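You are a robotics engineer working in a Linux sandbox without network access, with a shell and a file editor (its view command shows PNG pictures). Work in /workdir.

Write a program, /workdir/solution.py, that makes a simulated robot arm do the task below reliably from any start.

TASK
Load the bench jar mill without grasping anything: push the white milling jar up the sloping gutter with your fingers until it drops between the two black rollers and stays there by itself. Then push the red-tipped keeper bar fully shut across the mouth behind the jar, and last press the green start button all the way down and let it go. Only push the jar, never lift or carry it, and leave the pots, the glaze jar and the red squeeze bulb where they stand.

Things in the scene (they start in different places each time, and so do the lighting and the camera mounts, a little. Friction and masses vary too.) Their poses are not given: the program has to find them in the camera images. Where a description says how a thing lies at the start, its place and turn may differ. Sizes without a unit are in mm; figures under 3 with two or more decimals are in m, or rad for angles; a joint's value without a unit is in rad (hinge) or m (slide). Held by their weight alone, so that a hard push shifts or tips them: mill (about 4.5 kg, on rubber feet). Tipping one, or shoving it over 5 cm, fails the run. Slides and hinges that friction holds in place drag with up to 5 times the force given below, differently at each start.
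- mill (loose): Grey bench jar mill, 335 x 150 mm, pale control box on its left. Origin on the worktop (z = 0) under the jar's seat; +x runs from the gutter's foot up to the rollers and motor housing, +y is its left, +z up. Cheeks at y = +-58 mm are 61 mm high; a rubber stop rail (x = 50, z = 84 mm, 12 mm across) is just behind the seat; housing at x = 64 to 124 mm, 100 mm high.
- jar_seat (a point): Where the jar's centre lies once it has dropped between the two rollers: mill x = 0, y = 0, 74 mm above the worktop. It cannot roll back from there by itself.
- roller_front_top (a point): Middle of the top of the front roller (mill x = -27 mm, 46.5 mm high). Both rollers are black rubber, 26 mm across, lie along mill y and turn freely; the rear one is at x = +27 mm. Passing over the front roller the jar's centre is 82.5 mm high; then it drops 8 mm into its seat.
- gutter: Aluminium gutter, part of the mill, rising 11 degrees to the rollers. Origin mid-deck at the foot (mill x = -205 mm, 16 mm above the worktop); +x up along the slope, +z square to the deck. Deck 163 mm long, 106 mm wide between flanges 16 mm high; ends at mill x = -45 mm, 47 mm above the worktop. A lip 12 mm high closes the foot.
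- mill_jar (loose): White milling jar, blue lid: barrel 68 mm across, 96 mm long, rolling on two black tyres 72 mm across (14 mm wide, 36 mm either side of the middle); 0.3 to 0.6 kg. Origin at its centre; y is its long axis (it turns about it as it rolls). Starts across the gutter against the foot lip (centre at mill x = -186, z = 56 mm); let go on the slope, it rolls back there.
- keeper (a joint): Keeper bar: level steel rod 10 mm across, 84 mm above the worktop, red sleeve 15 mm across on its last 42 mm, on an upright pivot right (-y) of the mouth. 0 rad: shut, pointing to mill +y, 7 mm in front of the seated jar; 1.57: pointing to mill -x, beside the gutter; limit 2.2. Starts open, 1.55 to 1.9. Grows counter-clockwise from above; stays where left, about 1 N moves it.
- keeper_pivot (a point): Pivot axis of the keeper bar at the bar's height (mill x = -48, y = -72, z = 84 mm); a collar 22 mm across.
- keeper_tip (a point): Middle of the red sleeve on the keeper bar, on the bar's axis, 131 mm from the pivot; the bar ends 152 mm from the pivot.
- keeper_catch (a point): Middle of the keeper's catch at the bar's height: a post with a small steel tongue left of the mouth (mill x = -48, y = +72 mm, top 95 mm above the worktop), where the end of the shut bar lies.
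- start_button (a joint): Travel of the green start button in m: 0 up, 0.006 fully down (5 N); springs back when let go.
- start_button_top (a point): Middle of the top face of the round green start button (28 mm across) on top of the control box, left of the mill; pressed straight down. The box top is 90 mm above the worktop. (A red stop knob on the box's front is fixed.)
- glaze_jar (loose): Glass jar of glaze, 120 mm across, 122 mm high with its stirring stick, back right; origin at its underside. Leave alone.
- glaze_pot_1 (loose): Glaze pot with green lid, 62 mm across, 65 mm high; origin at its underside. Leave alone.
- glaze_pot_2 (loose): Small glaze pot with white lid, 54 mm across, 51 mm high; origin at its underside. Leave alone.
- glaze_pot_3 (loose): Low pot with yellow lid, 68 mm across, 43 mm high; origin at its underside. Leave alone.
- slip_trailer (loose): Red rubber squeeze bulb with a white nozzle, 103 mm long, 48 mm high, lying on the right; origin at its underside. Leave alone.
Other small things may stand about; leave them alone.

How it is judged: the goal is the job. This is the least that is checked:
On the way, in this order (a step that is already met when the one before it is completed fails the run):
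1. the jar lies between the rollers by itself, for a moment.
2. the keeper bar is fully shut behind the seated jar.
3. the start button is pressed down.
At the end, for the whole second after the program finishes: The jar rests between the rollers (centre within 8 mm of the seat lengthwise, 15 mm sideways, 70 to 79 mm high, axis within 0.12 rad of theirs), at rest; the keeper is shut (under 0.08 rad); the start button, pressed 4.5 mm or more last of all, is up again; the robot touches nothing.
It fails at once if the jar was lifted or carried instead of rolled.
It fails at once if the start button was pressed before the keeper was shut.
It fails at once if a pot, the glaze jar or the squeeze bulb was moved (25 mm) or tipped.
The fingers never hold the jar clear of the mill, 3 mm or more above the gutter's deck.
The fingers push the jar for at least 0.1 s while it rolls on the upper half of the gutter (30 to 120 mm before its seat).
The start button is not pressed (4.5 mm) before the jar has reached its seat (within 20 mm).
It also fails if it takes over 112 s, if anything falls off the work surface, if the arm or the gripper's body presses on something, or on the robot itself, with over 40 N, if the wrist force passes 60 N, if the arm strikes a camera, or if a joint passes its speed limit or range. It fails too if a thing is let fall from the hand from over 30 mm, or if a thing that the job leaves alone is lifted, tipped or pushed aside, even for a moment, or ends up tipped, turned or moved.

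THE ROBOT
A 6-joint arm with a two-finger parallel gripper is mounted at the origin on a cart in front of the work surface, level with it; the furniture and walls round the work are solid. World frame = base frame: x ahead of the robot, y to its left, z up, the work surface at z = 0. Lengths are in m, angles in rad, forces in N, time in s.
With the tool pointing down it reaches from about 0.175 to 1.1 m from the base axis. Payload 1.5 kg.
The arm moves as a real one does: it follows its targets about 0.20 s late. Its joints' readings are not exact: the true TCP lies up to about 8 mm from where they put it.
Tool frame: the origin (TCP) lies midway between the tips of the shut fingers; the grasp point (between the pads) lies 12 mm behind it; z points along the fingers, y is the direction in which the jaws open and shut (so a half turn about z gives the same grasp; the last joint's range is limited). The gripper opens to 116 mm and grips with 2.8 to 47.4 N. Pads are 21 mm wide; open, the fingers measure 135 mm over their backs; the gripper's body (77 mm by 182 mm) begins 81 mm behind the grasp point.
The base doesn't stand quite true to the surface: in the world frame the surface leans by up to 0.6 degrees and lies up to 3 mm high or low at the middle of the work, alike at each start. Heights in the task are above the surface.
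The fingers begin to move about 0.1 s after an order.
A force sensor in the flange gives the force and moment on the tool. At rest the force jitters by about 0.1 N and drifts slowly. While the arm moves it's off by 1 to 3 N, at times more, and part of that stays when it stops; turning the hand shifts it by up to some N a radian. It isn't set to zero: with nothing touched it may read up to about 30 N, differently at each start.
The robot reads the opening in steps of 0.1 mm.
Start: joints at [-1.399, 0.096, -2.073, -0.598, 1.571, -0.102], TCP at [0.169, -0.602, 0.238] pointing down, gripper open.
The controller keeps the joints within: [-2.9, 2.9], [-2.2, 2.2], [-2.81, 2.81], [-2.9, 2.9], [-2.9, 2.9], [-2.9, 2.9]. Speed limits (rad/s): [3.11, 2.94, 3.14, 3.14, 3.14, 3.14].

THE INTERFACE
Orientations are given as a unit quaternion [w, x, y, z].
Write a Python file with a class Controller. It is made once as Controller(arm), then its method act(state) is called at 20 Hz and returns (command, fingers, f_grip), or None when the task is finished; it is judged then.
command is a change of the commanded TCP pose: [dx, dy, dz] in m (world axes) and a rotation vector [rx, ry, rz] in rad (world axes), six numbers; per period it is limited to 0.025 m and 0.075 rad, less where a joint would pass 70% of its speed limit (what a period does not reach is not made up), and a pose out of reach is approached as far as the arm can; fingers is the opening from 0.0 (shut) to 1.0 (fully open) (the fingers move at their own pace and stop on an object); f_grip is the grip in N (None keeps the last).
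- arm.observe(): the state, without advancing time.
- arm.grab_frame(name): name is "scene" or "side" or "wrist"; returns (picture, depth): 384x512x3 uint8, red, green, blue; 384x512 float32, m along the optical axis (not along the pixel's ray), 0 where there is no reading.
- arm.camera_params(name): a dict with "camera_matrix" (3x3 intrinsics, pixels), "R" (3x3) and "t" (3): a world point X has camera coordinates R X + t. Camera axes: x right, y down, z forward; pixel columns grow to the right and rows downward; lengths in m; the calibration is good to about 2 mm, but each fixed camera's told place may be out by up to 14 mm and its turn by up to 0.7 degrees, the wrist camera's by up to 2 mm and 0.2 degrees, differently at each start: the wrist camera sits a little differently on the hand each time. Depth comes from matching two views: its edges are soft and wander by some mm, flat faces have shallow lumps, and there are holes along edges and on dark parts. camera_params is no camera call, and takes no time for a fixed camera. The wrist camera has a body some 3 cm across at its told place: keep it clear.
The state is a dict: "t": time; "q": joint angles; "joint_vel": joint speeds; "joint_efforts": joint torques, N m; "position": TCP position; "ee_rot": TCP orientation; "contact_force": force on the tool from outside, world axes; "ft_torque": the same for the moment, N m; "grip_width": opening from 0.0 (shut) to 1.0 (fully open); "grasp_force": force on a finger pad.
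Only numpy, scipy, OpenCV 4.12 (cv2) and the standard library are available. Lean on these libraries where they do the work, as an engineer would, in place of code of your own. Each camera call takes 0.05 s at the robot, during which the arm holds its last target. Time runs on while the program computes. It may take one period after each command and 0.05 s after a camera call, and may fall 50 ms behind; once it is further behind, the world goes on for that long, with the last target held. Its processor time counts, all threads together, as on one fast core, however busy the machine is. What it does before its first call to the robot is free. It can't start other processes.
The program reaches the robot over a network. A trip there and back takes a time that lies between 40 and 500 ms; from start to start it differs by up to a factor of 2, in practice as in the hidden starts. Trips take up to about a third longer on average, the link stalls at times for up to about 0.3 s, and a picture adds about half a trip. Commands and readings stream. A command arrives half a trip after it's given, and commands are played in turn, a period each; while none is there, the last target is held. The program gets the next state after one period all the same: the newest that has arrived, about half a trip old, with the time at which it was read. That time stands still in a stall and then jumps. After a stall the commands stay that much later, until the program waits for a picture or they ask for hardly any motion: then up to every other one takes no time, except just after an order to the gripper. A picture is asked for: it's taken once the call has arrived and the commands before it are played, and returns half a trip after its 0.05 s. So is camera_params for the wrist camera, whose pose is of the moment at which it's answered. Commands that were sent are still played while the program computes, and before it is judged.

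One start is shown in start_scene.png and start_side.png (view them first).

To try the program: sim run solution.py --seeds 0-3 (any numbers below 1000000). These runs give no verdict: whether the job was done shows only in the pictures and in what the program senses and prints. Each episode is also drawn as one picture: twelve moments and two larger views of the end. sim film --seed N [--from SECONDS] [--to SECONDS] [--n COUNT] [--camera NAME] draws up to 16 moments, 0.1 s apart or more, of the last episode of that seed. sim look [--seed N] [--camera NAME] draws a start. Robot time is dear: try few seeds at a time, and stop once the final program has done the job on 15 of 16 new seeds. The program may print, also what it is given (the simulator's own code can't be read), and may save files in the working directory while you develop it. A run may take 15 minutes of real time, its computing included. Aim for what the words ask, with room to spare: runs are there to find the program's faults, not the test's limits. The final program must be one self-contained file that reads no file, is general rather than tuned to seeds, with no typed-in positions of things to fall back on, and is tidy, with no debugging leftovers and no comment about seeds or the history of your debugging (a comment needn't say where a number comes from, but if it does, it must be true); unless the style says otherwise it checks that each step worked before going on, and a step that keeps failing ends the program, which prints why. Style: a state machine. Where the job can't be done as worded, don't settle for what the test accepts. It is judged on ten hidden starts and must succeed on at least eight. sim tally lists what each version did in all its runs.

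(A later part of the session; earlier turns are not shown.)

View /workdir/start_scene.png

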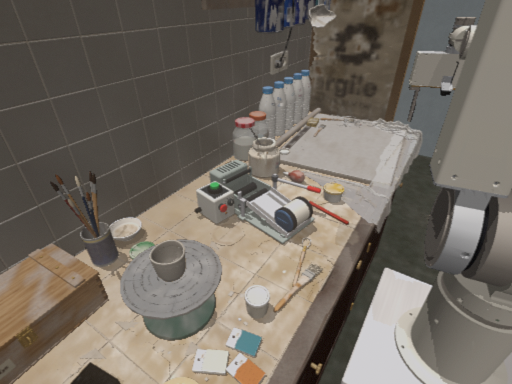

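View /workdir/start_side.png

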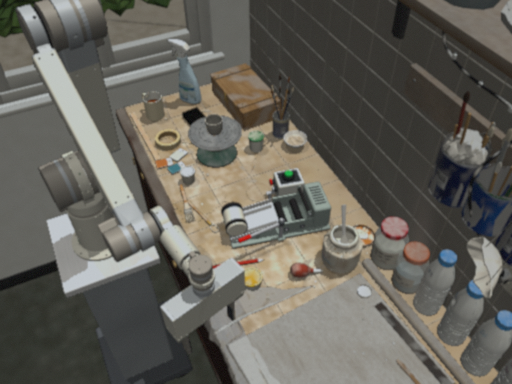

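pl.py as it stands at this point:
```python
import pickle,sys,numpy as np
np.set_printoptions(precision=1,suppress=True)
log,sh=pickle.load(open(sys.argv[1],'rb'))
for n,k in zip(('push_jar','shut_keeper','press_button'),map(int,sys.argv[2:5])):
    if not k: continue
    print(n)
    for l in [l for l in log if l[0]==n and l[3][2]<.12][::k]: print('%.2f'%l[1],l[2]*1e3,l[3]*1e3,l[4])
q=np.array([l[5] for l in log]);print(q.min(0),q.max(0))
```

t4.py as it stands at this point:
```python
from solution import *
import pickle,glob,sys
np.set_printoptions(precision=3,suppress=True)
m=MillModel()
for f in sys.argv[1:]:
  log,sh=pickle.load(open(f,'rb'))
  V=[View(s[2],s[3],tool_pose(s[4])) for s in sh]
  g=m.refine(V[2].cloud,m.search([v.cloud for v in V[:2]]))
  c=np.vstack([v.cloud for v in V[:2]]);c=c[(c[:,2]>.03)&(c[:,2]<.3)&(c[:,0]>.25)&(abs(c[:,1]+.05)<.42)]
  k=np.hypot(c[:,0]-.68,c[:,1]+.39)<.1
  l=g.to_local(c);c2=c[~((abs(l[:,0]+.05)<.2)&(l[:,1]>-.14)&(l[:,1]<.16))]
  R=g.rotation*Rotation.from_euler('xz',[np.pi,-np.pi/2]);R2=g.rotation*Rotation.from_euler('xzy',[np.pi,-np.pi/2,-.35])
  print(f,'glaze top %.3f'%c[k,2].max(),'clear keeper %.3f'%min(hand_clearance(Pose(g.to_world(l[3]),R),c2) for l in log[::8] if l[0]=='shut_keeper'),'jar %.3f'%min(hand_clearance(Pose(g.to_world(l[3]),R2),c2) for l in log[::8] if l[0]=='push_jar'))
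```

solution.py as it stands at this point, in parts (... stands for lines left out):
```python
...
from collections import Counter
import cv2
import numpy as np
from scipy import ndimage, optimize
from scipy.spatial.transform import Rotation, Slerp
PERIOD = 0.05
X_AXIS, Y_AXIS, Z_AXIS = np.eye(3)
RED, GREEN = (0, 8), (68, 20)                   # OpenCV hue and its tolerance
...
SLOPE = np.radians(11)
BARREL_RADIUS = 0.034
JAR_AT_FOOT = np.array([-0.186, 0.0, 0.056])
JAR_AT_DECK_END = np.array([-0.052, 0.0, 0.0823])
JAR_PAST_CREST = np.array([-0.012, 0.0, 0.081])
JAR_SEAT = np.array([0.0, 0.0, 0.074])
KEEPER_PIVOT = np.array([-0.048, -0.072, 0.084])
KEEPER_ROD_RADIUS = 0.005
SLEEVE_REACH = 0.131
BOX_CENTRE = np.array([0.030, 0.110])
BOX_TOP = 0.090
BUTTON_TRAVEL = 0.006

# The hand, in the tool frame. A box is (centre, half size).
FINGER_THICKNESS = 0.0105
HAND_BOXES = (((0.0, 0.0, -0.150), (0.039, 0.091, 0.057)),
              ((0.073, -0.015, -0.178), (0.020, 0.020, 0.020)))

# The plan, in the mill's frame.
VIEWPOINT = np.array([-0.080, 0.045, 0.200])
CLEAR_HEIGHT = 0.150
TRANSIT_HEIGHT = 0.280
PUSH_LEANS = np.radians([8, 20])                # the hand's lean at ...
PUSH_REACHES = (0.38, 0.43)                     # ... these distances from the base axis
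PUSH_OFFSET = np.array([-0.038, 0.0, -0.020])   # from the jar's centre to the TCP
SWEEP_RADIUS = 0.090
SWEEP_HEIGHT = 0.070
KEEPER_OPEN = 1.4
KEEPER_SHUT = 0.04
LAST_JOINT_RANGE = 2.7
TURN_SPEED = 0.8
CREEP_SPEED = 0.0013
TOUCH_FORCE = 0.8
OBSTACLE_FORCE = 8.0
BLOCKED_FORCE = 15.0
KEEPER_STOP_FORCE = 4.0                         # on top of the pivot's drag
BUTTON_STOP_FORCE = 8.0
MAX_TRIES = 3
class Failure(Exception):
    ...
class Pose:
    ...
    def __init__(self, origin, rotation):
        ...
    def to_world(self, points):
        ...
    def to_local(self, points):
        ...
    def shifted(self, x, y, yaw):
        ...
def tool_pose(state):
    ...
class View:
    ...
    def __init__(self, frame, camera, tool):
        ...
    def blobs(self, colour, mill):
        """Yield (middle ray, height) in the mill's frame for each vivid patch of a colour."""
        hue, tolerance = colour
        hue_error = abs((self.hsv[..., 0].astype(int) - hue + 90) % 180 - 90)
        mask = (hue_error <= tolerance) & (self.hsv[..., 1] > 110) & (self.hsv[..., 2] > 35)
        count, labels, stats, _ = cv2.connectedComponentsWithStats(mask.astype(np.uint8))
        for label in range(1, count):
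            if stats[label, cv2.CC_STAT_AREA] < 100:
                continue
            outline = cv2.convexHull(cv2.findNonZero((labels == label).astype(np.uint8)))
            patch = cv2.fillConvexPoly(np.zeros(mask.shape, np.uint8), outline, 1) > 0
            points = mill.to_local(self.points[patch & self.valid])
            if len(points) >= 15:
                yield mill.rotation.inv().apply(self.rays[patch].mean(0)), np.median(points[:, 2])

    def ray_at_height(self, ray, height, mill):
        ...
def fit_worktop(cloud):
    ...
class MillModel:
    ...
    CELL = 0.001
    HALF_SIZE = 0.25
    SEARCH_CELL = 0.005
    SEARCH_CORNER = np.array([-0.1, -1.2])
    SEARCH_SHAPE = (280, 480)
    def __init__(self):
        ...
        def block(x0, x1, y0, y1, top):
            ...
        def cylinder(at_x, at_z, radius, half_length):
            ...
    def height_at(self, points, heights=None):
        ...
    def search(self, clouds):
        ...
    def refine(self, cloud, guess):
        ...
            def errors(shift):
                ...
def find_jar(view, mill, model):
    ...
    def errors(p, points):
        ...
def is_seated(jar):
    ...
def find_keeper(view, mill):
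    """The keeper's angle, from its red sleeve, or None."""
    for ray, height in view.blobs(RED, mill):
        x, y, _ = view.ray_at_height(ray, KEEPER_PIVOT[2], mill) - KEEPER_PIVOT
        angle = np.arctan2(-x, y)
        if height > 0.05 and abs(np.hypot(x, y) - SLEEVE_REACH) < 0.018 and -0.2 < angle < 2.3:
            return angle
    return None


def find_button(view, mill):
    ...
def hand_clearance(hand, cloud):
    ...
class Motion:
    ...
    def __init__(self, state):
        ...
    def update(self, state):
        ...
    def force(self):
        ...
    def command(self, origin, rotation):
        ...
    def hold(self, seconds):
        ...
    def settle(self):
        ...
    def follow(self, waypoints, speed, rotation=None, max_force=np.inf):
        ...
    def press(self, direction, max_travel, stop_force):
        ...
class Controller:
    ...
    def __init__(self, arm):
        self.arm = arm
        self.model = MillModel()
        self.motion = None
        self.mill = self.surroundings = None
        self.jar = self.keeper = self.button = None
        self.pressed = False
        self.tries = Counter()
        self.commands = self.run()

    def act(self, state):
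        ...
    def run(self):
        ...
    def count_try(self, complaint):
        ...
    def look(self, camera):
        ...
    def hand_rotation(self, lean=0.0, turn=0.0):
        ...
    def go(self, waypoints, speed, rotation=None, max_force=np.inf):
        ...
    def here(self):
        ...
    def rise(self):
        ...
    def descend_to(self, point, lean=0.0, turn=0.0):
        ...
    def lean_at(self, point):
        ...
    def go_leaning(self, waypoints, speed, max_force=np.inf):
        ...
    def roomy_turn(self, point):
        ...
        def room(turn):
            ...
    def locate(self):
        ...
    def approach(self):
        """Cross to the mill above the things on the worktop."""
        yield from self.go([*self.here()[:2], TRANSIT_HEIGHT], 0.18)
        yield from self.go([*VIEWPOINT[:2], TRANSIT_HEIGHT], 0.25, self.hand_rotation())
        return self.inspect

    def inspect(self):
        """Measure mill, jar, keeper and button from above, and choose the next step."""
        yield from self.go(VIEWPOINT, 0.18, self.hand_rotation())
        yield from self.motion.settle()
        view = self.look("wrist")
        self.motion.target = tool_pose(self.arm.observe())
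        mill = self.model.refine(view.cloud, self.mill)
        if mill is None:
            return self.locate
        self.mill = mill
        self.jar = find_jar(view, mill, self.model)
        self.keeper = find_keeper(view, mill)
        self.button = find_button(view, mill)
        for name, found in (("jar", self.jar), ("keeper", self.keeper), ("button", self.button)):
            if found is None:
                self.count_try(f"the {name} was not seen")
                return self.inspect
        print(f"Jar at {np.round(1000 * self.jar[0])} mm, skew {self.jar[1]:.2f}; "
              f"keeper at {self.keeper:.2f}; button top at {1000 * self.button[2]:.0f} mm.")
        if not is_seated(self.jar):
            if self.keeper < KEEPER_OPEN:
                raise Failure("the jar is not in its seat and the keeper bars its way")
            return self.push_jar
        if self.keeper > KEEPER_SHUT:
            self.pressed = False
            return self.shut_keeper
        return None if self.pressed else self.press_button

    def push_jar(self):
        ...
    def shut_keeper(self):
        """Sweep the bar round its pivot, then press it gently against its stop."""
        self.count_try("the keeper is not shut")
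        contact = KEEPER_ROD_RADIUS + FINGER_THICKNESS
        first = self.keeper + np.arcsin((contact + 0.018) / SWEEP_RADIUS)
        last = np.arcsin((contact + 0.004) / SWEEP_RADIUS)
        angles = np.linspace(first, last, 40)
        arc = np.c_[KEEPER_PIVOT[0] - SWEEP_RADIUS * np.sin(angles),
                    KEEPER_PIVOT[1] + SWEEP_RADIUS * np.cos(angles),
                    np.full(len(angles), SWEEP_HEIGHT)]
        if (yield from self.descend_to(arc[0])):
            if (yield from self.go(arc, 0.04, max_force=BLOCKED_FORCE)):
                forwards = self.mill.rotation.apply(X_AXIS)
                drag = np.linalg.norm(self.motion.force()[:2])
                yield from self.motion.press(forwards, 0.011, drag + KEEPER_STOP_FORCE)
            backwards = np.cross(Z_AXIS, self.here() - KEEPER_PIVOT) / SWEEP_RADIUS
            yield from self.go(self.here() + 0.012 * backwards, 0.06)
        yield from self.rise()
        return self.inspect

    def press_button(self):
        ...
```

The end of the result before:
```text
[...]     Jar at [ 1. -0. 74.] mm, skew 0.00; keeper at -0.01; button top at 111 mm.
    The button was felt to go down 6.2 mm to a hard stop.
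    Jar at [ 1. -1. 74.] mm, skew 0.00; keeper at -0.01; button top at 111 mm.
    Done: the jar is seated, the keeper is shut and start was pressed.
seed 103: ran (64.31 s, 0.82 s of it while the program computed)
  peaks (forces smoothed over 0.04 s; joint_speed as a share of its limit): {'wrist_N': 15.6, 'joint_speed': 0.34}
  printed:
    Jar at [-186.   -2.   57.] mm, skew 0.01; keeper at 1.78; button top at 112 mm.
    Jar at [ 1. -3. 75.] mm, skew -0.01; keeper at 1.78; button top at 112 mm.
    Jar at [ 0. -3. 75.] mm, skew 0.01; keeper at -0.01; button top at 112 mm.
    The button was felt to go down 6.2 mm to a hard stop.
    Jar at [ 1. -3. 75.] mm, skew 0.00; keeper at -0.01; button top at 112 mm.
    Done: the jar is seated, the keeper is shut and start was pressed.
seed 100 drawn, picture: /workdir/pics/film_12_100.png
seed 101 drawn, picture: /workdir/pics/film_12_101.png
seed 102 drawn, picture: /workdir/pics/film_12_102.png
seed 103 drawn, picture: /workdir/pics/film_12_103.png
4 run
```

```bash
cd /workdir; sim run solution.py --seeds 104-109 | cut -c1-150
```

```text
seed 104: ran (64.53 s, 0.92 s of it while the program computed)
  peaks (forces smoothed over 0.04 s; joint_speed as a share of its limit): {'wrist_N': 15.28, 'joint_speed': 0.44}
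  printed:
    Jar at [-186.    2.   56.] mm, skew 0.00; keeper at 1.69; button top at 112 mm.
    Jar at [-0.  1. 75.] mm, skew 0.01; keeper at 1.69; button top at 112 mm.
    Jar at [ 0.  1. 75.] mm, skew 0.00; keeper at -0.01; button top at 112 mm.
    The button was felt to go down 6.2 mm to a hard stop.
    Jar at [-0.  1. 75.] mm, skew 0.00; keeper at -0.01; button top at 112 mm.
    Done: the jar is seated, the keeper is shut and start was pressed.
seed 105: ran (67.48 s, 0.78 s of it while the program computed)
  peaks (forces smoothed over 0.04 s; joint_speed as a share of its limit): {'wrist_N': 15.54, 'joint_speed': 0.41}
  printed:
    Jar at [-185.   -2.   56.] mm, skew -0.01; keeper at 1.73; button top at 111 mm.
    Jar at [ 0. -2. 74.] mm, skew 0.01; keeper at 1.73; button top at 111 mm.
    Jar at [ 0. -2. 74.] mm, skew 0.01; keeper at -0.01; button top at 111 mm.
    The button was felt to go down 6.2 mm to a hard stop.
    Jar at [ 0. -2. 74.] mm, skew 0.01; keeper at -0.01; button top at 111 mm.
    Done: the jar is seated, the keeper is shut and start was pressed.
seed 106: ran (61.71 s, 0.84 s of it while the program computed)
  peaks (forces smoothed over 0.04 s; joint_speed as a share of its limit): {'wrist_N': 16.26, 'joint_speed': 0.42}
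  printed:
    Jar at [-186.   -2.   56.] mm, skew 0.01; keeper at 1.61; button top at 112 mm.
    Jar at [ 0. -2. 75.] mm, skew -0.01; keeper at 1.61; button top at 112 mm.
    Jar at [ 0. -2. 75.] mm, skew 0.00; keeper at -0.01; button top at 112 mm.
    The button was felt to go down 6.2 mm to a hard stop.
    Jar at [ 0. -2. 75.] mm, skew -0.01; keeper at -0.01; button top at 112 mm.
    Done: the jar is seated, the keeper is shut and start was pressed.
seed 107: ran (15.31 s, 0.69 s of it while the program computed)
  peaks (forces smoothed over 0.04 s; joint_speed as a share of its limit): {'wrist_N': 1.09, 'joint_speed': 0.17}
  printed:
    Stopped in inspect: the keeper was not seen after 3 tries.
seed 108: ran (16.09 s, 0.78 s of it while the program computed)
  peaks (forces smoothed over 0.04 s; joint_speed as a share of its limit): {'wrist_N': 1.03, 'joint_speed': 0.19}
  printed:
    Stopped in inspect: the keeper was not seen after 3 tries.
seed 109: ran (62.62 s, 0.83 s of it while the program computed)
  peaks (forces smoothed over 0.04 s; joint_speed as a share of its limit): {'wrist_N': 14.6, 'joint_speed': 0.44}
  printed:
    Jar at [-187.   -1.   57.] mm, skew -0.00; keeper at 1.72; button top at 112 mm.
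    Jar at [ 0. -3. 75.] mm, skew -0.01; keeper at 1.72; button top at 112 mm.
    Jar at [ 0. -3. 75.] mm, skew -0.01; keeper at -0.01; button top at 112 mm.
    The button was felt to go down 6.2 mm to a hard stop.
    Jar at [ 0. -3. 75.] mm, skew -0.01; keeper at -0.01; button top at 112 mm.
    Done: the jar is seated, the keeper is shut and start was pressed.
seed 104 drawn, picture: /workdir/pics/film_18_104.png
seed 105 drawn, picture: /workdir/pics/film_18_105.png
seed 106 drawn, picture: /workdir/pics/film_18_106.png
seed 107 drawn, picture: /workdir/pics/film_18_107.png
seed 108 drawn, picture: /workdir/pics/film_18_108.png
seed 109 drawn, picture: /workdir/pics/film_18_109.png
6 run
```

```bash
cd /workdir; python3 -c "
import cv2,numpy as np
cv2.imwrite('pics/m.png',np.vstack([cv2.imread(f'pics/film_18_{i}.png')[675:] for i in (107,108)]))"; cat solution.py dbg_tail.py > dev.py; sim run dev.py --seeds 107-108
```

View /workdir/pics/m.png

```text
seed 107: ran (15.31 s, 0.69 s of it while the program computed)
  peaks (forces smoothed over 0.04 s; joint_speed as a share of its limit): {'wrist_N': 1.09, 'joint_speed': 0.17}
  printed:
    loc (array([ 0.62, -0.12,  0.  ]), np.float64(0.175)) 366729
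    insp t=7.2 [ 620.7 -129.     6.9] 0.150 jar ([-184.9, -2.7, 56.0], 0.015) keep None btn [ 27.7 110.5 111.1]
    insp t=9.6 [ 620.5 -129.     7. ] 0.149 jar ([-184.9, -2.9, 56.0], 0.006) keep None btn [ 27.5 110.3 111.2]
    insp t=11.2 [ 620.7 -129.2    7.6] 0.150 jar ([-184.8, -2.7, 56.0], -0.004) keep None btn [ 28.  110.4 111.2]
    Stopped in inspect: the keeper was not seen after 3 tries.
    q3min -2.306
seed 108: ran (16.09 s, 0.78 s of it while the program computed)
  peaks (forces smoothed over 0.04 s; joint_speed as a share of its limit): {'wrist_N': 1.03, 'joint_speed': 0.19}
  printed:
    loc (array([ 0.66 , -0.185,  0.   ]), np.float64(-0.087)) 354198
    insp t=7.4 [ 654.6 -186.7    6.2] -0.082 jar ([-185.2, -2.5, 56.2], 0.003) keep None btn [ 28.5 111.6 111.8]
    insp t=9.9 [ 654.5 -187.     6.4] -0.082 jar ([-185.3, -2.0, 56.1], -0.0) keep None btn [ 28.8 111.9 111.5]
    insp t=11.6 [ 654.7 -186.9    7. ] -0.083 jar ([-185.1, -2.4, 56.2], 0.01) keep None btn [ 28.7 111.7 111.8]
    Stopped in inspect: the keeper was not seen after 3 tries.
    q3min -2.229
seed 107 drawn, picture: /workdir/pics/film_20_107.png
seed 108 drawn, picture: /workdir/pics/film_20_108.png
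2 run
```

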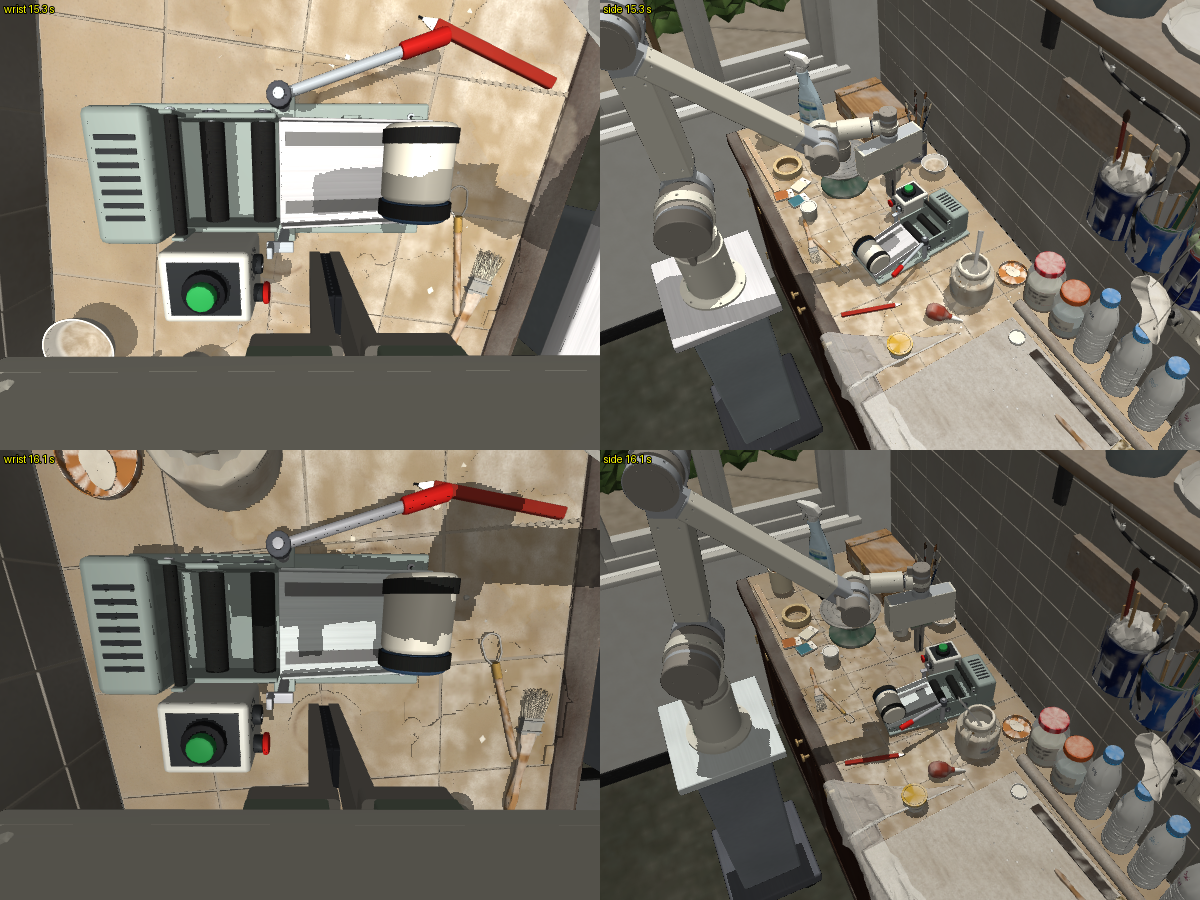

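```bash
cd /workdir; python3 - <<'E'
s=open('solution.py').read()
def rep(a,b):
    global s
    assert s.count(a)==1,a
    s=s.replace(a,b)
def between(a,b,new):
    global s
    i=s.index(a);j=s.index(b,i);s=s[:i]+new+s[j:]
rep('''"""Yield (middle ray, height) in the mill's frame for each vivid patch of a colour."""''','''"""Yield (middle ray, height) in the mill's frame for each raised patch of a colour."""''')
rep('''        count, labels, stats''','''        nearest = ndimage.distance_transform_edt(~self.valid, return_distances=False,
                                                 return_indices=True)
        mask &= mill.to_local(self.points)[..., 2][tuple(nearest)] > 0.05
        count, labels, stats''')
rep("for ray, height in view.blobs(RED","for ray, _ in view.blobs(RED")
rep("if height > 0.05 and abs(np.hypot","if abs(np.hypot")
rep("VIEWPOINT = np.array([-0.080, 0.045, 0.200])","VIEWPOINTS = np.array([[-0.085, 0.040, 0.200], [-0.115, 0.015, 0.210], [-0.100, 0.050, 0.240]])")
rep("[*VIEWPOINT[:2], TRANSIT","[*self.viewpoints[0, :2], TRANSIT")
rep("self.go(VIEWPOINT,","self.go(self.viewpoints[0],")
rep("        self.pressed = False\n        self.tries","        self.viewpoints = VIEWPOINTS\n        self.pressed = False\n        self.tries")
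rep('''was not seen")
''','''was not seen")
                print(f"The {name} was not seen; looking from another place.")
                self.viewpoints = np.roll(self.viewpoints, -1, axis=0)
''')
rep("SWEEP_RADIUS = 0.090\n","""SWEEP_RADII = (0.090, 0.135)                    # the fingers' distance from the pivot at ...
SWEEP_ANGLES = (0.5, 1.5)                       # ... these angles round it
SWEEP_TURN = np.radians(45)
""")
rep("FINGER_THICKNESS = 0.0105\n","FINGER_CORNER = 0.0143                          # from the tool axis, with the fingers shut\n")
between('''        """Sweep the bar round''',"            if (yield from self.go(arc",'''        """Sweep the bar round its pivot, then press it gently against its stop.

        Starting near the bar's tip with the hand turned keeps the fingers and the
        hand's body away from what stands beside the mill.
        """
        self.count_try("the keeper is not shut")
        contact = KEEPER_ROD_RADIUS + FINGER_CORNER
        first = self.keeper + (contact + 0.015) / np.interp(self.keeper, SWEEP_ANGLES, SWEEP_RADII)
        last = np.arcsin((contact + 0.004) / SWEEP_RADII[0])
        angles = np.linspace(first, last, 40)
        radii = np.interp(angles, SWEEP_ANGLES, SWEEP_RADII)
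        arc = np.c_[KEEPER_PIVOT[0] - radii * np.sin(angles),
                    KEEPER_PIVOT[1] + radii * np.cos(angles),
                    np.full(len(angles), SWEEP_HEIGHT)]
        if (yield from self.descend_to(arc[0], turn=SWEEP_TURN)):
''')
rep("self.go(arc, 0.04,","self.go(arc, 0.045,")
rep('''- KEEPER_PIVOT) / SWEEP_RADIUS
            yield from self.go(self.here() + 0.012 * backwards, 0.06)''','''- KEEPER_PIVOT)
            yield from self.go(self.here() + 0.012 * backwards / np.linalg.norm(backwards), 0.06)''')
open('solution.py','w').write(s)
E
cat > t5.py <<'E'
from solution import *
import pickle,glob
np.set_printoptions(precision=4,suppress=True)
m=MillModel()
for f in glob.glob('data/r_*'):
  log,sh=pickle.load(open(f,'rb'))
  V=[View(s[2],s[3],tool_pose(s[4])) for s in sh];g=m.search([v.cloud for v in V[:2]])
  for v,s in zip(V,sh):
    if s[1]=='inspect':
      g=m.refine(v.cloud,g);print(f,np.round(find_keeper(v,g),3),[round(float(np.linalg.norm(v.ray_at_height(r,.084,g)-KEEPER_PIVOT)),3) for r,h in v.blobs(RED,g)],find_button(v,g))
E
python3 t5.py; cat solution.py dbg_tail.py > dev.py; sim run dev.py --seeds 107-108; python3 pl.py data/r_354198.pkl 0 6 0;  sim film --seed 108 --from 30 --to 36 --n 4 --camera side
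```

```text
data/r_365338.pkl 1.579 [0.13, 0.191] [0.0278 0.11   0.1109]
data/r_365338.pkl 1.582 [0.13, 0.191] [0.0276 0.1103 0.1109]
data/r_365338.pkl -0.017 [0.131, 0.191] [0.0279 0.1102 0.1106]
data/r_365338.pkl -0.012 [0.131, 0.191] [0.0276 0.1102 0.1106]
data/r_366729.pkl 1.892 [0.131, 0.191] [0.0277 0.1105 0.1111]
data/r_366729.pkl 1.897 [0.132, 0.191] [0.0275 0.1103 0.1112]
data/r_366729.pkl 1.893 [0.131, 0.191] [0.028  0.1104 0.1112]
data/r_366729.pkl 1.892 [0.131, 0.192] [0.0278 0.1106 0.111 ]
data/r_391952.pkl 1.69 [0.133, 0.192] [0.0277 0.1105 0.1117]
data/r_391952.pkl 1.691 [0.133, 0.192] [0.0275 0.1107 0.1116]
data/r_391952.pkl -0.006 [0.132, 0.191] [0.0273 0.1103 0.1118]
data/r_391952.pkl -0.007 [0.132, 0.192] [0.0276 0.1105 0.1118]
data/r_358832.pkl 1.857 [0.126, 0.192] [0.028  0.1107 0.1108]
data/r_358832.pkl 1.869 [0.129, 0.191] [0.0276 0.1105 0.1108]
data/r_358832.pkl -0.014 [0.132, 0.191] [0.0275 0.1109 0.1108]
data/r_358832.pkl -0.014 [0.132, 0.191] [0.0278 0.1104 0.111 ]
data/r_353802.pkl 1.588 [0.131, 0.192] [0.0274 0.1103 0.1112]
data/r_353802.pkl 1.585 [0.131, 0.192] [0.0273 0.1108 0.1113]
data/r_353802.pkl -0.014 [0.132, 0.191] [0.0277 0.1103 0.1113]
data/r_353802.pkl -0.011 [0.131, 0.192] [0.0274 0.1106 0.1114]
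data/r_354198.pkl 1.857 [0.132, 0.192] [0.0285 0.1116 0.1118]
data/r_354198.pkl 1.856 [0.132, 0.192] [0.0288 0.1119 0.1115]
data/r_354198.pkl 1.859 [0.132, 0.192] [0.0287 0.1117 0.1118]
data/r_354198.pkl 1.856 [0.131, 0.191] [0.0288 0.1117 0.1118]
seed 107: ran (67.58 s, 0.96 s of it while the program computed)
  peaks (forces smoothed over 0.04 s; joint_speed as a share of its limit): {'wrist_N': 16.69, 'joint_speed': 0.4}
  printed:
    loc (array([ 0.62, -0.12,  0.  ]), np.float64(0.175)) 366729
    Jar at [-185.   -3.   56.] mm, skew -0.00; keeper at 1.89; button top at 111 mm.
    insp t=7.1 [ 620.5 -129.1    6.9] 0.150 jar ([-184.7, -2.7, 56.0], -0.003) keep 1.893 btn [ 27.7 110.5 111.2]
       push_jar maxF 5.0
    Jar at [ 0. -3. 74.] mm, skew 0.01; keeper at 1.89; button top at 111 mm.
    insp t=25.7 [ 620.6 -128.8    7.1] 0.150 jar ([0.2, -3.1, 74.1], 0.012) keep 1.895 btn [ 27.4 110.  111.3]
       press stop 8.3 travel 25.1
       shut_keeper maxF 10.3
    Jar at [ 0. -3. 74.] mm, skew 0.00; keeper at -0.01; button top at 111 mm.
    insp t=49.1 [ 620.4 -129.1    7. ] 0.148 jar ([0.3, -2.7, 74.1], 0.004) keep -0.012 btn [ 27.5 110.5 111.1]
       turn 0 clr 0.100
       press stop 8.0 travel 6.2
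    The button was felt to go down 6.2 mm to a hard stop.
       press_button maxF 16.4
    Jar at [ 0. -3. 74.] mm, skew 0.01; keeper at -0.02; button top at 111 mm.
    insp t=65.0 [ 620.2 -129.     7. ] 0.150 jar ([0.4, -2.9, 74.1], 0.007) keep -0.016 btn [ 27.8 110.  111.3]
    Done: the jar is seated, the keeper is shut and start was pressed.
    q3min -2.743
seed 108: ran (69.5 s, 1.03 s of it while the program computed)
  peaks (forces smoothed over 0.04 s; joint_speed as a share of its limit): {'wrist_N': 14.92, 'joint_speed': 0.42}
  printed:
    loc (array([ 0.66 , -0.185,  0.   ]), np.float64(-0.087)) 354198
    Jar at [-185.   -3.   56.] mm, skew 0.01; keeper at 1.86; button top at 112 mm.
    insp t=7.1 [ 654.5 -186.9    6.3] -0.085 jar ([-185.2, -2.8, 56.1], 0.01) keep 1.86 btn [ 28.4 111.9 111.7]
       push_jar maxF 4.0
    Jar at [ 1. -3. 74.] mm, skew 0.01; keeper at 1.86; button top at 112 mm.
    insp t=26.4 [ 654.2 -186.8    6.4] -0.084 jar ([0.8, -3.1, 74.2], 0.007) keep 1.859 btn [ 28.7 111.4 111.7]
       press stop 9.6 travel 31.4
       shut_keeper maxF 11.2
    Jar at [ 1. -3. 74.] mm, skew 0.00; keeper at -0.01; button top at 112 mm.
    insp t=50.7 [ 653.9 -186.6    6.1] -0.082 jar ([0.5, -3.2, 74.2], 0.004) keep -0.013 btn [ 28.4 111.  111.8]
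       turn 0 clr 0.053
       press stop 8.0 travel 5.6
    The button was felt to go down 5.6 mm to a hard stop.
       press_button maxF 14.9
    Jar at [ 1. -3. 74.] mm, skew 0.02; keeper at -0.01; button top at 112 mm.
    insp t=66.8 [ 654.3 -187.     6.4] -0.084 jar ([0.6, -2.9, 74.2], 0.016) keep -0.012 btn [ 28.  111.7 111.7]
    Done: the jar is seated, the keeper is shut and start was pressed.
    q3min -2.700
seed 107 drawn, picture: /workdir/pics/film_22_107.png
seed 108 drawn, picture: /workdir/pics/film_22_108.png
2 run
shut_keeper
31.77 [-163.6 -141.7   87. ] [-163.6 -141.7  119.2] [ 0.5  0.2 -0.4]
32.07 [-163.6 -141.7   73.2] [-163.6 -141.7  105.1] [ 0.3 -0.4 -0.4]
32.37 [-163.7 -141.6   70. ] [-163.6 -141.7   90.6] [-0.2  0.7 -1.1]
32.67 [-167.  -135.8   70. ] [-163.7 -141.6   76. ] [-0.4  0.  -0.4]
32.97 [-172.7 -123.8   70. ] [-163.7 -141.6   70.2] [-0.1 -0.1 -0.2]
33.27 [-177.2 -111.2   70. ] [-167.3 -139.1   67.6] [ 0.6 -0.2 -0.7]
33.58 [-180.4  -98.2   70. ] [-172.3 -127.8   69.2] [ 0.2 -3.8 -3.6]
33.87 [-182.3  -84.9   70. ] [-176.  -114.5   69.9] [ 0.5 -3.2 -2.4]
34.16 [-183.   -71.6   70. ] [-179.1 -101.9   70.2] [ 1.8 -3.3 -1.3]
34.42 [-180.9  -58.5   70. ] [-181.1  -90.6   70.3] [ 2.  -3.4 -0.6]
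34.77 [-174.7  -46.6   70. ] [-182.7  -75.7   70. ] [ 1.7 -3.6  0.1]
35.06 [-167.3  -35.5   70. ] [-182.3  -63.1   69.9] [ 1.1 -3.3  0.5]
35.35 [-158.7  -25.3   70. ] [-178.3  -50.9   69.7] [-3.3 -2.1 -1. ]
35.67 [-149.   -16.1   70. ] [-172.8  -37.8   69.7] [-3.6 -1.4 -1.8]
35.96 [-138.2   -8.2   70. ] [-162.1  -28.9   70.1] [-3.1 -1.8 -0.1]
36.24 [-126.4   -1.8   70. ] [-153.3  -19.8   69.9] [-2.9 -1.5 -0. ]
36.52 [-114.    3.   70.] [-143.7  -12.3   69.9] [-4.2 -0.5 -0.7]
36.88 [-100.9    6.1   70. ] [-130.4   -3.6   69.7] [-4.6  0.5 -0.2]
37.13 [-88.    8.6  70. ] [-121.6    0.3   69.9] [-4.3 -0.6 -0.5]
37.47 [-75.8  13.6  70. ] [-108.6    4.8   69.6] [-5.7  0.8  0.5]
37.76 [-71.3  14.9  70. ] [-96.    7.2  69.5] [-5.2  1.3  0.6]
38.02 [-70.9  14.9  70. ] [-84.9  10.4  69.6] [-5.1 -1.1 -1.2]
38.36 [-70.5  14.9  70. ] [-72.8  14.   70. ] [-4.  -3.  -1.6]
38.66 [-70.1  14.9  70. ] [-71.1  14.6  70. ] [-4.  -3.3 -1.7]
38.98 [-69.7  14.9  70. ] [-70.7  14.7  70. ] [-4.  -2.8 -1.8]
39.26 [-69.4  14.9  70. ] [-70.3  14.7  70. ] [-4.2 -2.6 -1.5]
39.55 [-69.   14.9  70. ] [-69.9  14.8  70. ] [-4.4 -3.1 -1.3]
39.86 [-68.6  14.9  70. ] [-69.5  14.8  69.9] [-4.3 -2.7 -1.5]
40.17 [-68.2  14.9  70. ] [-69.1  14.8  69.9] [-4.1 -2.6 -1.2]
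40.47 [-67.8  14.9  70. ] [-68.7  14.8  69.9] [-4.9 -2.9 -1.1]
40.76 [-67.4  14.9  70. ] [-68.3  14.8  69.9] [-4.6 -2.7 -1.2]
41.06 [-67.   14.9  70. ] [-67.9  14.9  69.9] [-5.2 -2.7 -0.9]
41.35 [-66.6  14.9  70. ] [-67.5  14.9  69.9] [-4.8 -3.  -1.3]
41.67 [-66.2  14.9  70. ] [-67.1  14.9  69.9] [-4.8 -2.7 -1.7]
41.97 [-65.8  14.9  70. ] [-66.7  14.9  69.9] [-4.5 -2.5 -1.8]
42.27 [-65.5  14.9  70. ] [-66.3  15.   69.9] [-4.7 -2.4 -1.4]
42.55 [-65.1  14.9  70. ] [-66.   15.   69.9] [-4.8 -2.1 -1.6]
42.87 [-64.7  14.9  70. ] [-65.6  15.   69.9] [-4.7 -2.1 -1.7]
43.14 [-64.3  14.9  70. ] [-65.2  15.   69.9] [-4.4 -2.1 -1.3]
43.44 [-63.9  14.9  70. ] [-64.8  15.   69.9] [-4.5 -2.3 -1.3]
43.77 [-63.5  14.9  70. ] [-64.5  15.   69.8] [-5.3 -2.3 -0.7]
44.02 [-63.2  14.9  70. ] [-64.4  15.   69.7] [-5.8 -2.7 -0.6]
44.37 [-62.8  14.9  70. ] [-64.1  15.   69.6] [-6.4 -2.5 -0.1]
44.64 [-62.4  14.9  70. ] [-63.9  15.   69.5] [-6.7 -2.7 -0.4]
44.95 [-62.   14.9  70. ] [-63.7  15.1  69.4] [-7.5 -2.7  0.2]
45.24 [-61.6  14.9  70. ] [-63.5  15.1  69.3] [-8.1 -2.7 -0.1]
45.57 [-61.2  14.9  70. ] [-63.2  15.1  69.2] [-8.  -2.8  0.6]
45.87 [-60.8  14.9  70. ] [-63.   15.1  69.1] [-9.1 -2.5  0.5]
46.15 [-60.4  14.9  70. ] [-62.8  15.1  69. ] [-9.4 -2.9  0.8]
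46.48 [-63.5  14.5  70. ] [-62.6  15.2  68.8] [-10.4  -2.9   0.8]
46.77 [-72.   13.3  70. ] [-62.4  15.2  68.7] [-10.5  -2.7   0.8]
47.05 [-72.3  13.2  74.2] [-62.3  15.2  68.7] [-10.4  -3.1   0.9]
47.36 [-72.3  13.2 104.3] [-65.6  16.7  69.4] [ 0.  -0.3 -0.7]
47.66 [-72.3  13.2 138. ] [-70.7  14.5  71.8] [-1.1 -0.5 -1.1]
47.96 [-72.3  13.2 150. ] [-73.3  13.8  93.4] [ 0.2 -0.7 -0.5]
[-1.4 -0.2 -2.7 -1.9  1.6 -0.1] [-0.2  0.5 -2.  -0.5  1.7  1.5]
picture: /workdir/pics/part_2_108.png
```

View /workdir/pics/part_2_108.png

```bash
cd /workdir; sed -i "s/\[np.pi,-np.pi\/2\]);R2/[np.pi,-np.pi\/4]);R2/" t4.py; python3 t4.py data/r_354198.pkl data/r_366729.pkl; sed -i 's/FINGER_CORNER = 0.0143/FINGER_CORNER = 0.0125/; s/(contact + 0.015)/(contact + 0.017)/' solution.py; sed -n '1,60p;325,520p' solution.py
```

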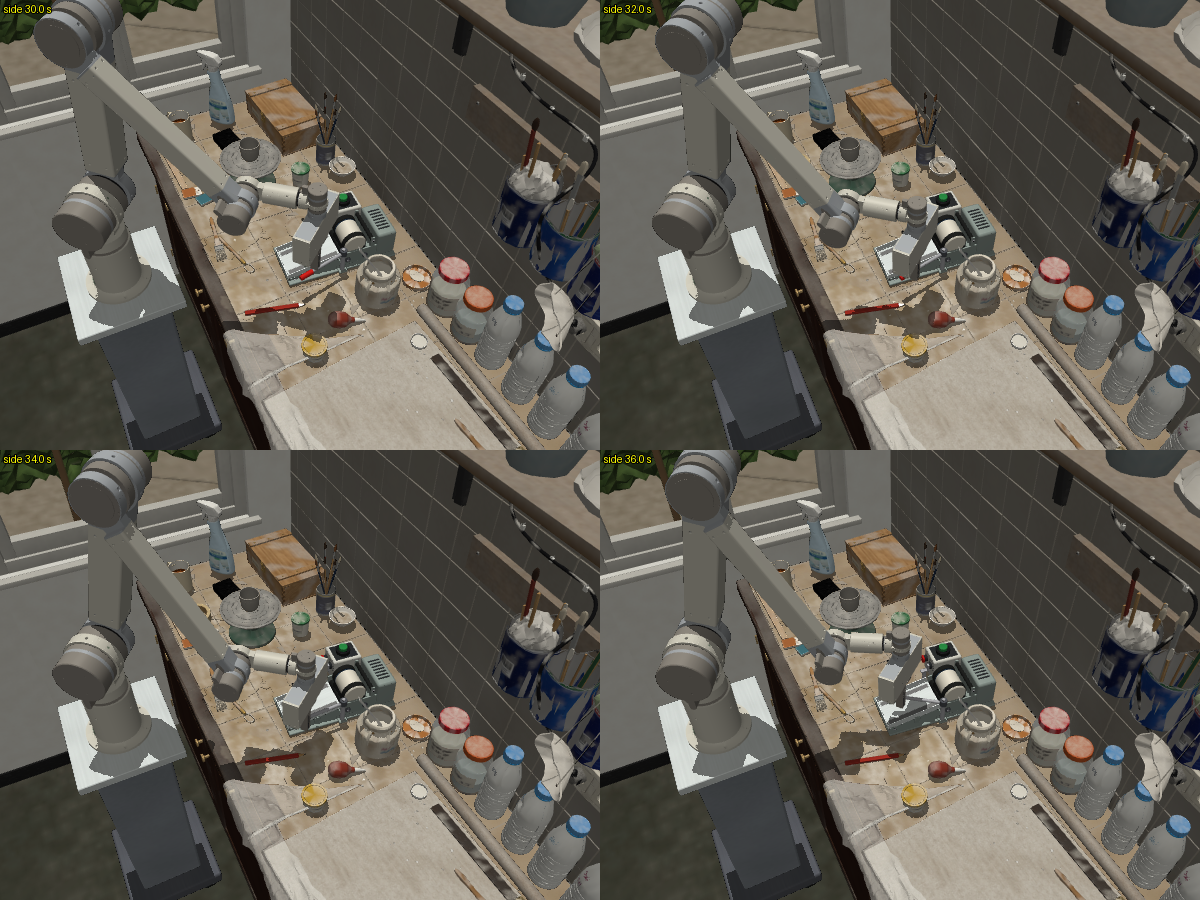

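```text
data/r_354198.pkl glaze top 0.162 clear keeper 0.069 jar 0.050
data/r_366729.pkl glaze top 0.142 clear keeper 0.095 jar 0.109
"""Load the bench jar mill: roll the jar into its seat, shut the keeper, press start.

The mill is found by fitting a height model to depth pictures, roughly with the fixed
cameras and then exactly with the wrist camera. All motions are planned in the mill's
frame and made with shut fingers. Lengths are in m, angles in rad, forces in N.
"""
from collections import Counter

import cv2
import numpy as np
from scipy import ndimage, optimize
from scipy.spatial.transform import Rotation, Slerp

PERIOD = 0.05
X_AXIS, Y_AXIS, Z_AXIS = np.eye(3)
RED, GREEN = (0, 8), (68, 20)                   # OpenCV hue and its tolerance

# The mill, in its own frame.
SLOPE = np.radians(11)
BARREL_RADIUS = 0.034
JAR_AT_FOOT = np.array([-0.186, 0.0, 0.056])
JAR_AT_DECK_END = np.array([-0.052, 0.0, 0.0823])
JAR_PAST_CREST = np.array([-0.012, 0.0, 0.081])
JAR_SEAT = np.array([0.0, 0.0, 0.074])
KEEPER_PIVOT = np.array([-0.048, -0.072, 0.084])
KEEPER_ROD_RADIUS = 0.005
SLEEVE_REACH = 0.131
BOX_CENTRE = np.array([0.030, 0.110])
BOX_TOP = 0.090
BUTTON_TRAVEL = 0.006

# The hand, in the tool frame. A box is (centre, half size).
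FINGER_CORNER = 0.0125                          # from the tool axis, with the fingers shut
HAND_BOXES = (((0.0, 0.0, -0.150), (0.039, 0.091, 0.057)),
              ((0.073, -0.015, -0.178), (0.020, 0.020, 0.020)))

# The plan, in the mill's frame.
VIEWPOINTS = np.array([[-0.085, 0.040, 0.200], [-0.115, 0.015, 0.210], [-0.100, 0.050, 0.240]])
CLEAR_HEIGHT = 0.150
TRANSIT_HEIGHT = 0.280
PUSH_LEANS = np.radians([8, 20])                # the hand's lean at ...
PUSH_REACHES = (0.38, 0.43)                     # ... these distances from the base axis
PUSH_OFFSET = np.array([-0.038, 0.0, -0.020])   # from the jar's centre to the TCP
SWEEP_RADII = (0.090, 0.135)                    # the fingers' distance from the pivot at ...
SWEEP_ANGLES = (0.5, 1.5)                       # ... these angles round it
SWEEP_TURN = np.radians(45)
SWEEP_HEIGHT = 0.070
KEEPER_OPEN = 1.4
KEEPER_SHUT = 0.04
LAST_JOINT_RANGE = 2.7
TURN_SPEED = 0.8
CREEP_SPEED = 0.0013
TOUCH_FORCE = 0.8
OBSTACLE_FORCE = 8.0
BLOCKED_FORCE = 15.0
KEEPER_STOP_FORCE = 4.0                         # on top of the pivot's drag
BUTTON_STOP_FORCE = 8.0
MAX_TRIES = 3


    def settle(self):
        """Wait for the arm to rest at its target and zero the force. False if it never does."""
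        still = 0
        for _ in range(round(3.0 / PERIOD)):
            before = self.state
            yield np.zeros(6)
            if self.state["t"] > before["t"]:
                arrived = np.linalg.norm(self.state["position"] - self.target.origin) < 0.003
                slow = np.linalg.norm(self.state["position"] - before["position"]) < 0.0002
                still = still + 1 if arrived and slow else 0
            if still >= 3:
                self.force_zero = np.mean(self.forces, axis=0)
                return True
        return False

    def follow(self, waypoints, speed, rotation=None, max_force=np.inf):
        """Follow straight legs with a soft start and stop. False if a force stopped it.

        rotation is the hand's: one for all waypoints, one for each, or None to keep it.
        """
        path = np.vstack([self.target.origin, waypoints])
        quaternions = np.tile(self.target.rotation.as_quat(), (len(path), 1))
        if rotation is not None:
            quaternions[1:] = rotation.as_quat()
        rotations = Rotation.from_quat(quaternions)
        durations = np.maximum(np.linalg.norm(np.diff(path, axis=0), axis=1) / speed,
                               (rotations[1:] * rotations[:-1].inv()).magnitude() / TURN_SPEED)
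        times = np.r_[0, np.cumsum(durations + 1e-6)]
        rotation_at = Slerp(times, rotations)
        pace = np.convolve(np.ones(int(np.ceil(times[-1] / PERIOD))), np.hanning(11)[1:-1])
        for time in np.minimum(np.cumsum(pace) / pace.sum(), 1) * times[-1]:
            if np.linalg.norm(self.force()) > max_force:
                return False
            origin = np.array([np.interp(time, times, column) for column in path.T])
            yield self.command(origin, rotation_at(time))
        return True

    def press(self, direction, max_travel, stop_force):
        """Creep along a direction up to a hard stop, pausing while the link stalls.

        Returns how far the fingers moved under load, or None if they met no stop.
        """
        start, last_free = self.target.origin, self.state["position"]
        overtime, last_time = 0.0, None
        while overtime < 1.0:
            load = -self.force() @ direction
            if load > stop_force:
                return (self.state["position"] - last_free) @ direction
            if load < TOUCH_FORCE:
                last_free = self.state["position"]
            step = CREEP_SPEED * PERIOD if self.state["t"] != last_time else 0.0
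            last_time = self.state["t"]
            if (self.target.origin - start) @ direction >= max_travel:
                step, overtime = 0.0, overtime + PERIOD
            yield self.command(self.target.origin + step * direction, self.target.rotation)
        return None


# ------------------------------------------------------------- state machine

class Controller:
    """Each state is a generator that yields commands and returns the next state.

    locate -> approach -> inspect -> push_jar | shut_keeper | press_button -> inspect ...
    Every action ends in inspect, which checks its result and picks what is left to do.
    """

    def __init__(self, arm):
        self.arm = arm
        self.model = MillModel()
        self.motion = None
        self.mill = self.surroundings = None
        self.jar = self.keeper = self.button = None
        self.viewpoints = VIEWPOINTS
        self.pressed = False
        self.tries = Counter()
        self.commands = self.run()

    def act(self, state):
        if self.motion is None:
            self.motion = Motion(state)
        self.motion.update(state)
        command = next(self.commands, None)
        return None if command is None else (command, 0.0, 30.0)

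    def run(self):
        state = self.locate
        try:
            while state is not None:
                state = yield from state()
            print("Done: the jar is seated, the keeper is shut and start was pressed.")
        except Failure as failure:
            print(f"Stopped in {state.__name__}: {failure}.")

    def count_try(self, complaint):
        self.tries[complaint] += 1
        if self.tries[complaint] > MAX_TRIES:
            raise Failure(f"{complaint} after {MAX_TRIES} tries")

    def look(self, camera):
        return View(self.arm.grab_frame(camera), self.arm.camera_params(camera),
                    tool_pose(self.motion.state))

    def hand_rotation(self, lean=0.0, turn=0.0):
        """Fingers down, one finger's back facing up the gutter, camera on the mill's right."""
        return self.mill.rotation * Rotation.from_euler("xzy", [np.pi, turn - np.pi / 2, -lean])

    def go(self, waypoints, speed, rotation=None, max_force=np.inf):
        """Follow waypoints given in the mill's frame."""
        return self.motion.follow(self.mill.to_world(waypoints), speed, rotation, max_force)

    def here(self):
        return self.mill.to_local(self.motion.target.origin)

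    def rise(self):
        yield from self.go([*self.here()[:2], CLEAR_HEIGHT], 0.12)

    def descend_to(self, point, lean=0.0, turn=0.0):
        """Cross above a point and go down to it. False if the arm does not get there."""
        yield from self.go([*point[:2], CLEAR_HEIGHT], 0.18, self.hand_rotation(turn=turn))
        if not (yield from self.motion.settle()):
            return False
        return (yield from self.go(point, 0.05, self.hand_rotation(lean, turn), OBSTACLE_FORCE))

    def lean_at(self, point):
        """How far the pushing hand leans back: less near the base, to spare the elbow's range."""
        return np.interp(np.linalg.norm(self.mill.to_world(point)[:2]), PUSH_REACHES, PUSH_LEANS)

    def go_leaning(self, waypoints, speed, max_force=np.inf):
        rotations = Rotation.concatenate([self.hand_rotation(self.lean_at(p)) for p in waypoints])
        return self.go(waypoints, speed, rotations, max_force)

    def roomy_turn(self, point):
        """The least turn of the hand that keeps it well clear of the surroundings at a point."""
        def room(turn):
            hand = Pose(self.mill.to_world(point), self.hand_rotation(turn=turn))
            return min(hand_clearance(hand, self.surroundings), 0.04)

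        turns = np.radians(sorted(range(-60, 106, 15), key=abs))
        return max(turns[abs(self.motion.state["q"][5] - turns) < LAST_JOINT_RANGE], key=room)

    def locate(self):
        """Find the mill roughly with the fixed cameras."""
        self.count_try("the mill was not found")
        yield from self.motion.hold(PERIOD)
        clouds = [self.look(camera).cloud for camera in ("scene", "side")]
        if self.surroundings is None:
            self.surroundings = np.vstack([cloud[cloud[:, 2] > 0.1] for cloud in clouds])
        self.mill = self.model.search(clouds)
        return self.locate if self.mill is None else self.approach

    def approach(self):
        """Cross to the mill above the things on the worktop."""
        yield from self.go([*self.here()[:2], TRANSIT_HEIGHT], 0.18)
        yield from self.go([*self.viewpoints[0, :2], TRANSIT_HEIGHT], 0.25, self.hand_rotation())
        return self.inspect

    def inspect(self):
        """Measure mill, jar, keeper and button from above, and choose the next step."""
        yield from self.go(self.viewpoints[0], 0.18, self.hand_rotation())
        yield from self.motion.settle()
        view = self.look("wrist")
        self.motion.target = tool_pose(self.arm.observe())
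        mill = self.model.refine(view.cloud, self.mill)
        if mill is None:
            return self.locate
        self.mill = mill
        self.jar = find_jar(view, mill, self.model)
        self.keeper = find_keeper(view, mill)
        self.button = find_button(view, mill)
        for name, found in (("jar", self.jar), ("keeper", self.keeper), ("button", self.button)):
            if found is None:
                self.count_try(f"the {name} was not seen")
                print(f"The {name} was not seen; looking from another place.")
                self.viewpoints = np.roll(self.viewpoints, -1, axis=0)
                return self.inspect
        print(f"Jar at {np.round(1000 * self.jar[0])} mm, skew {self.jar[1]:.2f}; "
              f"keeper at {self.keeper:.2f}; button top at {1000 * self.button[2]:.0f} mm.")
        if not is_seated(self.jar):
            if self.keeper < KEEPER_OPEN:
                raise Failure("the jar is not in its seat and the keeper bars its way")
            return self.push_jar
        if self.keeper > KEEPER_SHUT:
            self.pressed = False
            return self.shut_keeper
        return None if self.pressed else self.press_button

    def push_jar(self):
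        """Roll the jar up the gutter and over the front roller with the back of a finger.

        The hand leans back to touch the barrel below its axis, where the finger's
        friction hinders the rolling least.
        """
        self.count_try("the jar is not in its seat")
        centre = self.jar[0]
        offset = PUSH_OFFSET + np.clip(centre[1], -0.005, 0.005) * Y_AXIS
```

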